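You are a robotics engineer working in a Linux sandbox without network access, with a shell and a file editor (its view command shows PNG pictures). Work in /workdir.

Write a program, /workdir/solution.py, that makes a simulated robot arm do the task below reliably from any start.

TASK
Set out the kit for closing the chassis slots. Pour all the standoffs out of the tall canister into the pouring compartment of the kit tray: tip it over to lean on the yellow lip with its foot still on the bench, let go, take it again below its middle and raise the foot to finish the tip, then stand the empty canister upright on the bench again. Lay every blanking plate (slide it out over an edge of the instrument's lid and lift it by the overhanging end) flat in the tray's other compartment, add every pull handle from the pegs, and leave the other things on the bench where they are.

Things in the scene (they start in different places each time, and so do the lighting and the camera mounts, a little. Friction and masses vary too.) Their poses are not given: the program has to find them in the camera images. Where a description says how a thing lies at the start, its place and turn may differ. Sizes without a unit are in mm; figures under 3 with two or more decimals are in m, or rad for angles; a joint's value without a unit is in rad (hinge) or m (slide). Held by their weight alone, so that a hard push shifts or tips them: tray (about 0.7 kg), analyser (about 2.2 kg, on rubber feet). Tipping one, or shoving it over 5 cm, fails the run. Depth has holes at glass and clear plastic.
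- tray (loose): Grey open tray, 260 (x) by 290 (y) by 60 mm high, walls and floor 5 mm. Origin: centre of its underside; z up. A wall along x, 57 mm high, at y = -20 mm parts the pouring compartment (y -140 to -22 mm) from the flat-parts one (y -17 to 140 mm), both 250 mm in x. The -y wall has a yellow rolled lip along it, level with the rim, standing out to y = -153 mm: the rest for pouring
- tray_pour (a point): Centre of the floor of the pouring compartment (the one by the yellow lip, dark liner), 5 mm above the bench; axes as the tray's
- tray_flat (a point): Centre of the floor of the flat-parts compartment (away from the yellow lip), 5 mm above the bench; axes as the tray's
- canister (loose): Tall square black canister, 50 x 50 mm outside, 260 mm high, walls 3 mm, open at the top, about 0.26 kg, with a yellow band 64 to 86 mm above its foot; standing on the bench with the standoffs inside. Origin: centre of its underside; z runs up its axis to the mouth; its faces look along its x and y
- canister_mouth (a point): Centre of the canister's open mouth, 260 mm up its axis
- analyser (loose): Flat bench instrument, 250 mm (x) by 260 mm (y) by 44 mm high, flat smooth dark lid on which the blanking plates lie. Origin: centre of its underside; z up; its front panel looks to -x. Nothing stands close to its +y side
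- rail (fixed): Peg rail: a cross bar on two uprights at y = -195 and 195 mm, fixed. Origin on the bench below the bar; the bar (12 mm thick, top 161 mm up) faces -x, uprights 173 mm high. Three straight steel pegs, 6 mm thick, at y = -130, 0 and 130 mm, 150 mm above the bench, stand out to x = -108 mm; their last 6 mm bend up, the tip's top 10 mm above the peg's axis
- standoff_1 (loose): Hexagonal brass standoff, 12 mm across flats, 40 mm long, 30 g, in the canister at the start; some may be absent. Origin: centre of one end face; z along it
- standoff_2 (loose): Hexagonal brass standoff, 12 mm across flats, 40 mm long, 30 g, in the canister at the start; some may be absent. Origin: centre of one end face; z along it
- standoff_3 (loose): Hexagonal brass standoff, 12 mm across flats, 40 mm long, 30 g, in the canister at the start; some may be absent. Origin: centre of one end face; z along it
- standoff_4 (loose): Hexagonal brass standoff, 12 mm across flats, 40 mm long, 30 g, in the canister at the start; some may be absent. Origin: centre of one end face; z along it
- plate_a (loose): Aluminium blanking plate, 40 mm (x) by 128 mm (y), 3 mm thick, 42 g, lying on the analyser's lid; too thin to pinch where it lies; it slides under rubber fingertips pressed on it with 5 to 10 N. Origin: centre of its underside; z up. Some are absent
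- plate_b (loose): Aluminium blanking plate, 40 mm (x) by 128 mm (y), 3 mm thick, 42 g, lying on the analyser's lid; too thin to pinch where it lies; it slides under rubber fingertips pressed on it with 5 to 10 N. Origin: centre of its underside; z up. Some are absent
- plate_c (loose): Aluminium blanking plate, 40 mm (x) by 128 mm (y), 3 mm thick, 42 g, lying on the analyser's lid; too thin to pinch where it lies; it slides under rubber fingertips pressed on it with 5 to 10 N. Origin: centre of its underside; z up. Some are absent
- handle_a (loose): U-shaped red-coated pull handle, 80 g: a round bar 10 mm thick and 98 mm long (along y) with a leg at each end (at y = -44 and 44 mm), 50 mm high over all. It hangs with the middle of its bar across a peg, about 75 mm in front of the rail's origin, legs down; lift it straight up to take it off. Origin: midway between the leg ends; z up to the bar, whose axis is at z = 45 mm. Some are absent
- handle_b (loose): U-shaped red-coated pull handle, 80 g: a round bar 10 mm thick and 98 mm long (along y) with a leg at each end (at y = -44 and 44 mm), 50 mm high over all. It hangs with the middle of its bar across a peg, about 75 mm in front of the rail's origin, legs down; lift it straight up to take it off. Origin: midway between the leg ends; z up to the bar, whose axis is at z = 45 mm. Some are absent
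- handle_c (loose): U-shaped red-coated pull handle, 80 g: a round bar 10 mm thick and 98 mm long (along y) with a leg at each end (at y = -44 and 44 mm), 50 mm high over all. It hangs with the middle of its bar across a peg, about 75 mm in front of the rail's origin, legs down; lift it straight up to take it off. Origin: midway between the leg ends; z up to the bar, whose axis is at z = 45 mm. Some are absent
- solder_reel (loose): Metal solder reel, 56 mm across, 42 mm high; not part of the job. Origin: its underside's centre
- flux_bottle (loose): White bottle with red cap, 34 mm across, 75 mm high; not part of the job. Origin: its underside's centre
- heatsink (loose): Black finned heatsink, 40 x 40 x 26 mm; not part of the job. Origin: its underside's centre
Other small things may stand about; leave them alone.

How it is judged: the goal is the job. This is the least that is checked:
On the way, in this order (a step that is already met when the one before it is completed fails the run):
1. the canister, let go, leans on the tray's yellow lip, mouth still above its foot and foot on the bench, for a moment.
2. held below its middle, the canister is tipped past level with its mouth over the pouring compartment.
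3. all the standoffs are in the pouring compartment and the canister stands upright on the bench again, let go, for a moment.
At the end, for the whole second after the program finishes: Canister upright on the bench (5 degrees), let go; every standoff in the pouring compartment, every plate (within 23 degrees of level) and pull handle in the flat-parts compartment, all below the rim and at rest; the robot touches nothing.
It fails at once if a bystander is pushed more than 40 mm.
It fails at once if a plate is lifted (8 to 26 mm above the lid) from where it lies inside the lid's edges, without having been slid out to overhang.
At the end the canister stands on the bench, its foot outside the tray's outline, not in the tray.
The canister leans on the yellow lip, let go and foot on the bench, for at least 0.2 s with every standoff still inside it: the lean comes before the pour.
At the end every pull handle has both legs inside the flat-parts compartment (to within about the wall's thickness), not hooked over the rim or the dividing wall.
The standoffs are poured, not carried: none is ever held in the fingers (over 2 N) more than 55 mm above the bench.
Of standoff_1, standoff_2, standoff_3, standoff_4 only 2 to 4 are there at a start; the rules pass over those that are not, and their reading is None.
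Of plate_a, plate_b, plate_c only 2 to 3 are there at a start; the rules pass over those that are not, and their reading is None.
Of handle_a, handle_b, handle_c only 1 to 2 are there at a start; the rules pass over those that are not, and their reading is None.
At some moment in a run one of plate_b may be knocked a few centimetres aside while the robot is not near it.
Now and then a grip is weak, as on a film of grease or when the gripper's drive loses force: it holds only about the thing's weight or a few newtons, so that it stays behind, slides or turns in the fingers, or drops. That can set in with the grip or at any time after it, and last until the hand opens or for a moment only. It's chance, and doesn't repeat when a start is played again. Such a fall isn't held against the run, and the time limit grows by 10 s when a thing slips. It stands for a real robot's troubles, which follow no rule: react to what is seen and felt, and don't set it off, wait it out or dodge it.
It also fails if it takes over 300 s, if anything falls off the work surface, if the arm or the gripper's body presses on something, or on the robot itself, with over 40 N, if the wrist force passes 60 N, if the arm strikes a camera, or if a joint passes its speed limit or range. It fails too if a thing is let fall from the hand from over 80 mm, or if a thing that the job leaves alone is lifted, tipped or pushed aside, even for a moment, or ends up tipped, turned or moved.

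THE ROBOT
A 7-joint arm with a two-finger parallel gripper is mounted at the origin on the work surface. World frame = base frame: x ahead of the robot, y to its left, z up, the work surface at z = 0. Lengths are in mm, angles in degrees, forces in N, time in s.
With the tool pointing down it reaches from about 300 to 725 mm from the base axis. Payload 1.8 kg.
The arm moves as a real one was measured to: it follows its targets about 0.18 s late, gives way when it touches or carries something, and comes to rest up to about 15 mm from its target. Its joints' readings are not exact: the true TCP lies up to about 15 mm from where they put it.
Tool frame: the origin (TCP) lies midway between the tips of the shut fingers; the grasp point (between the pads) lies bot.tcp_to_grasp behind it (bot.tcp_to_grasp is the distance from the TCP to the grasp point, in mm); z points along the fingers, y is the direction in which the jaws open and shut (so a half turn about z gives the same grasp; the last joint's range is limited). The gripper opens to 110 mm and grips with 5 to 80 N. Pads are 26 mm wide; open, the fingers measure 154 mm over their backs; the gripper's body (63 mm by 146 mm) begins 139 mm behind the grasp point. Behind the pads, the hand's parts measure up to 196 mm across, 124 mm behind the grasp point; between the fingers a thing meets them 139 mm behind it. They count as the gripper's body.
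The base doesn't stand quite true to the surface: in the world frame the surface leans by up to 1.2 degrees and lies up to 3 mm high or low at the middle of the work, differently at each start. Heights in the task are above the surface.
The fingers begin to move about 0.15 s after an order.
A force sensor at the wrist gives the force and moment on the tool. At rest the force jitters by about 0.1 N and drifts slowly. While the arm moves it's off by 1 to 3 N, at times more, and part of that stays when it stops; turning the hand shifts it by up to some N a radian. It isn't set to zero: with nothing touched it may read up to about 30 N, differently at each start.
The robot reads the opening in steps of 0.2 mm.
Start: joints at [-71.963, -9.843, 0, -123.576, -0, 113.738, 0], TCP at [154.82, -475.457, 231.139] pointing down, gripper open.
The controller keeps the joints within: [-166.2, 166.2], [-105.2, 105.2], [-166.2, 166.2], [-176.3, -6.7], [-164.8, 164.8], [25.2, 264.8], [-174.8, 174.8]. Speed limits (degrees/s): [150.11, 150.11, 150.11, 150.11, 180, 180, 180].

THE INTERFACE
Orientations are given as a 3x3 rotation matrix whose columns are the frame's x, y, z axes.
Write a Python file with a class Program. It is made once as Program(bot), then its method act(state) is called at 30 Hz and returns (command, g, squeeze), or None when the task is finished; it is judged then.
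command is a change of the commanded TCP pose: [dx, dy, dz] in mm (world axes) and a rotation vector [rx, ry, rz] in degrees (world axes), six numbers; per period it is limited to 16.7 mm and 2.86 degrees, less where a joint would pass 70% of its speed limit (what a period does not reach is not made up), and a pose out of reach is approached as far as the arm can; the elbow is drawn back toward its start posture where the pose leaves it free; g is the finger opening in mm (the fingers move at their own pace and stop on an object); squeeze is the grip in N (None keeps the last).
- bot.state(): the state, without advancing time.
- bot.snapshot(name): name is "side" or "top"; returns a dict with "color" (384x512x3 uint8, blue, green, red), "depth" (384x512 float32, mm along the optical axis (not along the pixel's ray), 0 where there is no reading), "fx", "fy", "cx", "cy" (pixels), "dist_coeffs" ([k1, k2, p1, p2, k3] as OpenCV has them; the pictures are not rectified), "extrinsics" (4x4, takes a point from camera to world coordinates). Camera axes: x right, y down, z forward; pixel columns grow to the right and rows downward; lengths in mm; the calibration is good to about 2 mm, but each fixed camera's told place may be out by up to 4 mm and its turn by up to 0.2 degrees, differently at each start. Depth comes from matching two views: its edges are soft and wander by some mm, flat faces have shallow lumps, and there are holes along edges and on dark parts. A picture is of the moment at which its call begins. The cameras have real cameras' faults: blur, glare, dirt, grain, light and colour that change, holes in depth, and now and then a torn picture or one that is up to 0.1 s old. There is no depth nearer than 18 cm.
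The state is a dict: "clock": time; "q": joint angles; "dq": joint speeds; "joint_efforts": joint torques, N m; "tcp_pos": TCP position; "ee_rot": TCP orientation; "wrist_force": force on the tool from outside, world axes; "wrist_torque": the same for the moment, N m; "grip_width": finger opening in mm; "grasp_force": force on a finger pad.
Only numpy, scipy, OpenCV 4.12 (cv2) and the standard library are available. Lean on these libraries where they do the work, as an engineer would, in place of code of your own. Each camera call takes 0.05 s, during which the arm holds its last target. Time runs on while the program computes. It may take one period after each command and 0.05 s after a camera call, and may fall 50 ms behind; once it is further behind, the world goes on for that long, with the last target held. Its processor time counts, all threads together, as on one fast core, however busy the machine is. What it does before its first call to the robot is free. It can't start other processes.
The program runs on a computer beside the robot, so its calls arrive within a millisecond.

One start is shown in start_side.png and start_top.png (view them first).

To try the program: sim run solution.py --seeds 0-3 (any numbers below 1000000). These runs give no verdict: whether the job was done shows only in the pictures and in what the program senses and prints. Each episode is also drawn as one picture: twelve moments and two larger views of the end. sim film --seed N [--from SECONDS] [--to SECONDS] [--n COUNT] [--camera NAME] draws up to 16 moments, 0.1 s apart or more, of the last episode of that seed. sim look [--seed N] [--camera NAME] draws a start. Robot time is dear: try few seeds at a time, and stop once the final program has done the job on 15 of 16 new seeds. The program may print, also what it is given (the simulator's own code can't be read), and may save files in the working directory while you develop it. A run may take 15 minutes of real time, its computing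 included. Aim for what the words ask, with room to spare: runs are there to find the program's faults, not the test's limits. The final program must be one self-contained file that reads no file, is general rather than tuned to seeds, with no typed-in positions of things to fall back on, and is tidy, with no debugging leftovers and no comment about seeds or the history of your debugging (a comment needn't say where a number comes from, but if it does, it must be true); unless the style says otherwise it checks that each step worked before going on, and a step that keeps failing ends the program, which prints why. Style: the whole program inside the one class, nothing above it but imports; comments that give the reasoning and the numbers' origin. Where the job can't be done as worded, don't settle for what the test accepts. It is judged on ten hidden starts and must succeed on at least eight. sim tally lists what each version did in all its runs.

View /workdir/start_side.png

View /workdir/start_top.png

```bash
cd /workdir; ls -la; sim --help; sim run --help; sim film --help; sim look --help; nproc; python3 -V; python3 -c "import matplotlib; print('mpl')"; pip list 2>/dev/null
```

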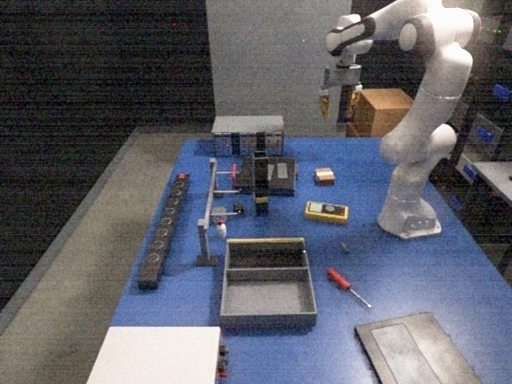

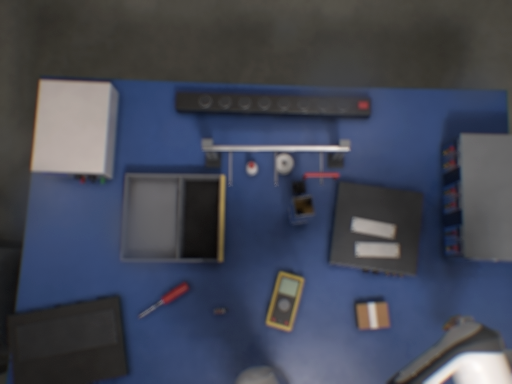

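```text
total 524
drwxr-xr-x  3 agent agent   4096 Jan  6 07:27 .
drwxr-xr-x 23 root  root    4096 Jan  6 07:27 ..
drwxr-xr-x  2 agent agent   4096 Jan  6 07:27 pics
-rw-r--r--  1 agent agent 346512 Jan  1  1970 start_side.png
-rw-r--r--  1 agent agent 175148 Jan  1  1970 start_top.png
usage: sim [-h] {run,look,film,tally} ...

positional arguments:
  {run,look,film,tally}

options:
  -h, --help            show this help message and exit
usage: sim run [-h] [--seeds SEEDS] [--film] program

positional arguments:
  program

options:
  -h, --help     show this help message and exit
  --seeds SEEDS
  --film
usage: sim film [-h] [--seed SEED] [--from START] [--to STOP] [--n N]
                [--camera CAMERA]

options:
  -h, --help       show this help message and exit
  --seed SEED
  --from START
  --to STOP
  --n N
  --camera CAMERA
usage: sim look [-h] [--seed SEED] [--camera CAMERA]

options:
  -h, --help       show this help message and exit
  --seed SEED
  --camera CAMERA
4
Python 3.13.15
Traceback (most recent call last):
  File "<string>", line 1, in <module>
    import matplotlib; print('mpl')
    ^^^^^^^^^^^^^^^^^
ModuleNotFoundError: No module named 'matplotlib'
```

```bash
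cd /workdir; sim look --seed 1; sim look --seed 2 --camera top; sim look --seed 2 --camera xx; ls pics; sim tally; cat > cap.py <<'E'
import numpy as np, pickle, time, os
class Program:
    def __init__(s, bot):
        s.bot=bot
        d={'state':bot.state(),'t2g':bot.tcp_to_grasp,'top':[bot.snapshot('top') for i in range(6)],'side':[bot.snapshot('side') for i in range(6)]}
        os.makedirs('data',exist_ok=True)
        n=len(os.listdir('data'))
        pickle.dump(d,open(f'data/c{n}.pkl','wb'))
        print(n,d['state'],d['t2g'],dir(bot))
        for c in ('top','side'): print({k:v for k,v in d[c][0].items() if k not in('color','depth')})
    def act(s,st): return None
E
time sim run cap.py --seeds 0-1; ls . data pics
```

```text
picture: /workdir/pics/look_1.png
picture: /workdir/pics/look_2.png
look_1.png
look_2.png
no runs yet
seed 0: ran (1.9 s)
  peaks (forces smoothed over 0.04 s; joint_speed as a share of its limit): {'wrist_N': 0.18, 'joint_speed': 0.0}
  printed:
    1 {'clock': 0.0, 'q': array([-7.19636513e+01, -9.91070707e+00,  2.94083229e-04, -1.23527354e+02,
           -5.96959451e-06,  1.13725341e+02,  2.80414869e-04]), 'dq': array([-0.0533325 , -0.05201602, -0.04981326,  0.01382632,  0.03420045,
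            0.13305023,  0.03830159]), 'joint_efforts': array([ -0.09919817, -26.25134827,  -0.30328949,  24.98175414,
             0.75661831,   2.63517413,   0.14283474]), 'tcp_pos': array([ 154.94589968, -475.83926738,  232.10535954]), 'ee_rot': array([[ 3.09619925e-01, -9.50860220e-01,  5.86448085e-04],
           [-9.50858508e-01, -3.09620481e-01, -1.80414338e-03],
           [ 1.89706451e-03,  9.69587233e-07, -9.99998201e-01]]), 'wrist_force': array([  9.43358844,  18.54262432, -31.08512977]), 'wrist_torque': array([ 0.6030058 , -0.00564669,  0.17681367]), 'grasp_force': 0.0, 'grip_width': 110.54899999999999} 18.9 ['IKError', '__class__', '__delattr__', '__dict__', '__dir__', '__doc__', '__eq__', '__format__', '__ge__', '__getattribute__', '__getstate__', '__gt__', '__hash__', '__init__', '__init_subclass__', '__le__', '__lt__', '__module__', '__ne__', '__new__', '__reduce__', '__reduce_ex__', '__repr__', '__setattr__', '__sizeof__', '__str__', '__subclasshook__', '__weakref__', 'snapshot', 'state', 'tcp_to_grasp']
    {'fx': 480.40000000000003, 'fy': 480.40000000000003, 'cx': 265.58000000000004, 'cy': 195.02, 'dist_coeffs': array([0.0734, 0.    , 0.    , 0.    , 0.    ]), 'extrinsics': array([[ 1.23964714e-02, -9.88589870e-01,  1.50121274e-01,
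             3.48094777e+02],
           [-9.99869820e-01, -1.07045955e-02,  1.20729255e-02,
             1.20942375e+01],
           [-1.03281843e-02, -1.50251393e-01, -9.88593874e-01,
             1.48774225e+03],
           [ 0.00000000e+00,  0.00000000e+00,  0.00000000e+00,
             1.00000000e+00]])}
    {'fx': 338.336, 'fy': 338.336, 'cx': 255.5, 'cy': 191.5, 'dist_coeffs': array([-0.05,  0.06,  0.  ,  0.  ,  0.  ]), 'extrinsics': array([[-9.98598663e-01, -2.74112959e-02,  4.52695459e-02,
             4.99949942e+02],
           [-5.27178340e-02,  5.90259054e-01, -8.05490583e-01,
             9.78291021e+02],
           [-4.64121866e-03, -8.06748331e-01, -5.90876966e-01,
             8.65914200e+02],
           [ 0.00000000e+00,  0.00000000e+00,  0.00000000e+00,
             1.00000000e+00]])}
seed 1: ran (1.9 s)
  peaks (forces smoothed over 0.04 s; joint_speed as a share of its limit): {'wrist_N': 0.11, 'joint_speed': 0.0}
  printed:
    0 {'clock': 0.0, 'q': array([-7.19634633e+01, -9.91107556e+00,  3.67795706e-05, -1.23527631e+02,
            4.74609204e-05,  1.13725701e+02, -7.55620346e-05]), 'dq': array([-0.06496754, -0.00763878,  0.05571245,  0.06281856,  0.0289952 ,
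            0.09332747,  0.02657965]), 'joint_efforts': array([  0.42442634, -26.42654125,   0.31742316,  24.95835663,
             0.80160227,   2.61996667,   0.14238619]), 'tcp_pos': array([ 154.94592262, -475.84008045,  232.1068509 ]), 'ee_rot': array([[ 3.09624383e-01, -9.50858766e-01,  5.90436545e-04],
           [-9.50857041e-01, -3.09624946e-01, -1.81114539e-03],
           [ 1.90495735e-03, -6.45972572e-07, -9.99998186e-01]]), 'wrist_force': array([  2.87492667, -17.38399687,  -8.00780951]), 'wrist_torque': array([ 0.04607281, -0.02271887,  0.04201511]), 'grasp_force': 0.0, 'grip_width': 110.54899999999999} 18.9 ['IKError', '__class__', '__delattr__', '__dict__', '__dir__', '__doc__', '__eq__', '__format__', '__ge__', '__getattribute__', '__getstate__', '__gt__', '__hash__', '__init__', '__init_subclass__', '__le__', '__lt__', '__module__', '__ne__', '__new__', '__reduce__', '__reduce_ex__', '__repr__', '__setattr__', '__sizeof__', '__str__', '__subclasshook__', '__weakref__', 'snapshot', 'state', 'tcp_to_grasp']
    {'fx': 480.40000000000003, 'fy': 480.40000000000003, 'cx': 265.58000000000004, 'cy': 195.02, 'dist_coeffs': array([0.0734, 0.    , 0.    , 0.    , 0.    ]), 'extrinsics': array([[ 1.45163650e-02, -9.90282370e-01,  1.38311618e-01,
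             3.73753955e+02],
           [-9.99589621e-01, -1.77888147e-02, -2.24532240e-02,
             5.01866974e+01],
           [ 2.46954316e-02, -1.37928919e-01, -9.90134208e-01,
             1.47161716e+03],
           [ 0.00000000e+00,  0.00000000e+00,  0.00000000e+00,
             1.00000000e+00]])}
    {'fx': 338.336, 'fy': 338.336, 'cx': 255.5, 'cy': 191.5, 'dist_coeffs': array([-0.05,  0.06,  0.  ,  0.  ,  0.  ]), 'extrinsics': array([[-9.99701510e-01, -2.30743087e-02,  8.02917388e-03,
             5.30112182e+02],
           [-1.98359885e-02,  5.74723214e-01, -8.18107426e-01,
             9.86442807e+02],
           [ 1.42627107e-02, -8.18022496e-01, -5.75009366e-01,
             8.47525110e+02],
           [ 0.00000000e+00,  0.00000000e+00,  0.00000000e+00,
             1.00000000e+00]])}
2 run
.:
cap.py
data
pics
start_side.png
start_top.png

data:
c0.pkl
c1.pkl

pics:
look_1.png
look_2.png
refused: cameras: side, top

real	0m22.908s
user	0m0.054s
sys	0m0.016s
```

View /workdir/pics/look_1.png

```bash
cd /workdir; time sim run cap.py --seeds 2-9 | grep -E "^seed|^    [0-9] " | cut -c1-30; ls data pics; python3 -c "import cv2,scipy,numpy;print(cv2.__version__,scipy.__version__,numpy.__version__)"
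```

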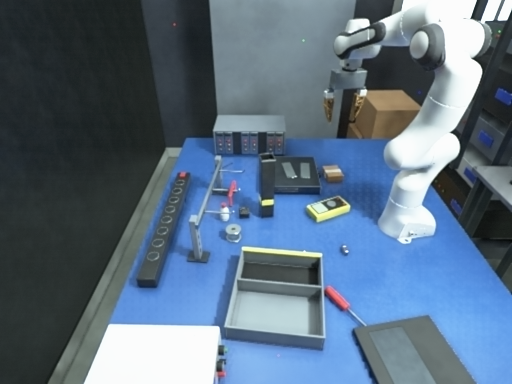

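```text
seed 2: ran (1.9 s)
    2 {'clock': 0.0, 'q': arra
seed 3: ran (1.9 s)
    3 {'clock': 0.0, 'q': arra
seed 4: ran (1.9 s)
    4 {'clock': 0.0, 'q': arra
seed 5: ran (1.9 s)
    5 {'clock': 0.0, 'q': arra
seed 6: ran (1.9 s)
    6 {'clock': 0.0, 'q': arra
seed 7: ran (1.9 s)
    7 {'clock': 0.0, 'q': arra
seed 8: ran (1.9 s)
    9 {'clock': 0.0, 'q': arra
seed 9: ran (1.9 s)
    8 {'clock': 0.0, 'q': arra
data:
c0.pkl
c1.pkl
c2.pkl
c3.pkl
c4.pkl
c5.pkl
c6.pkl
c7.pkl
c8.pkl
c9.pkl

pics:
look_1.png
look_2.png
4.12.0 1.16.1 2.3.5

real	0m53.476s
user	0m0.058s
sys	0m0.023s
```

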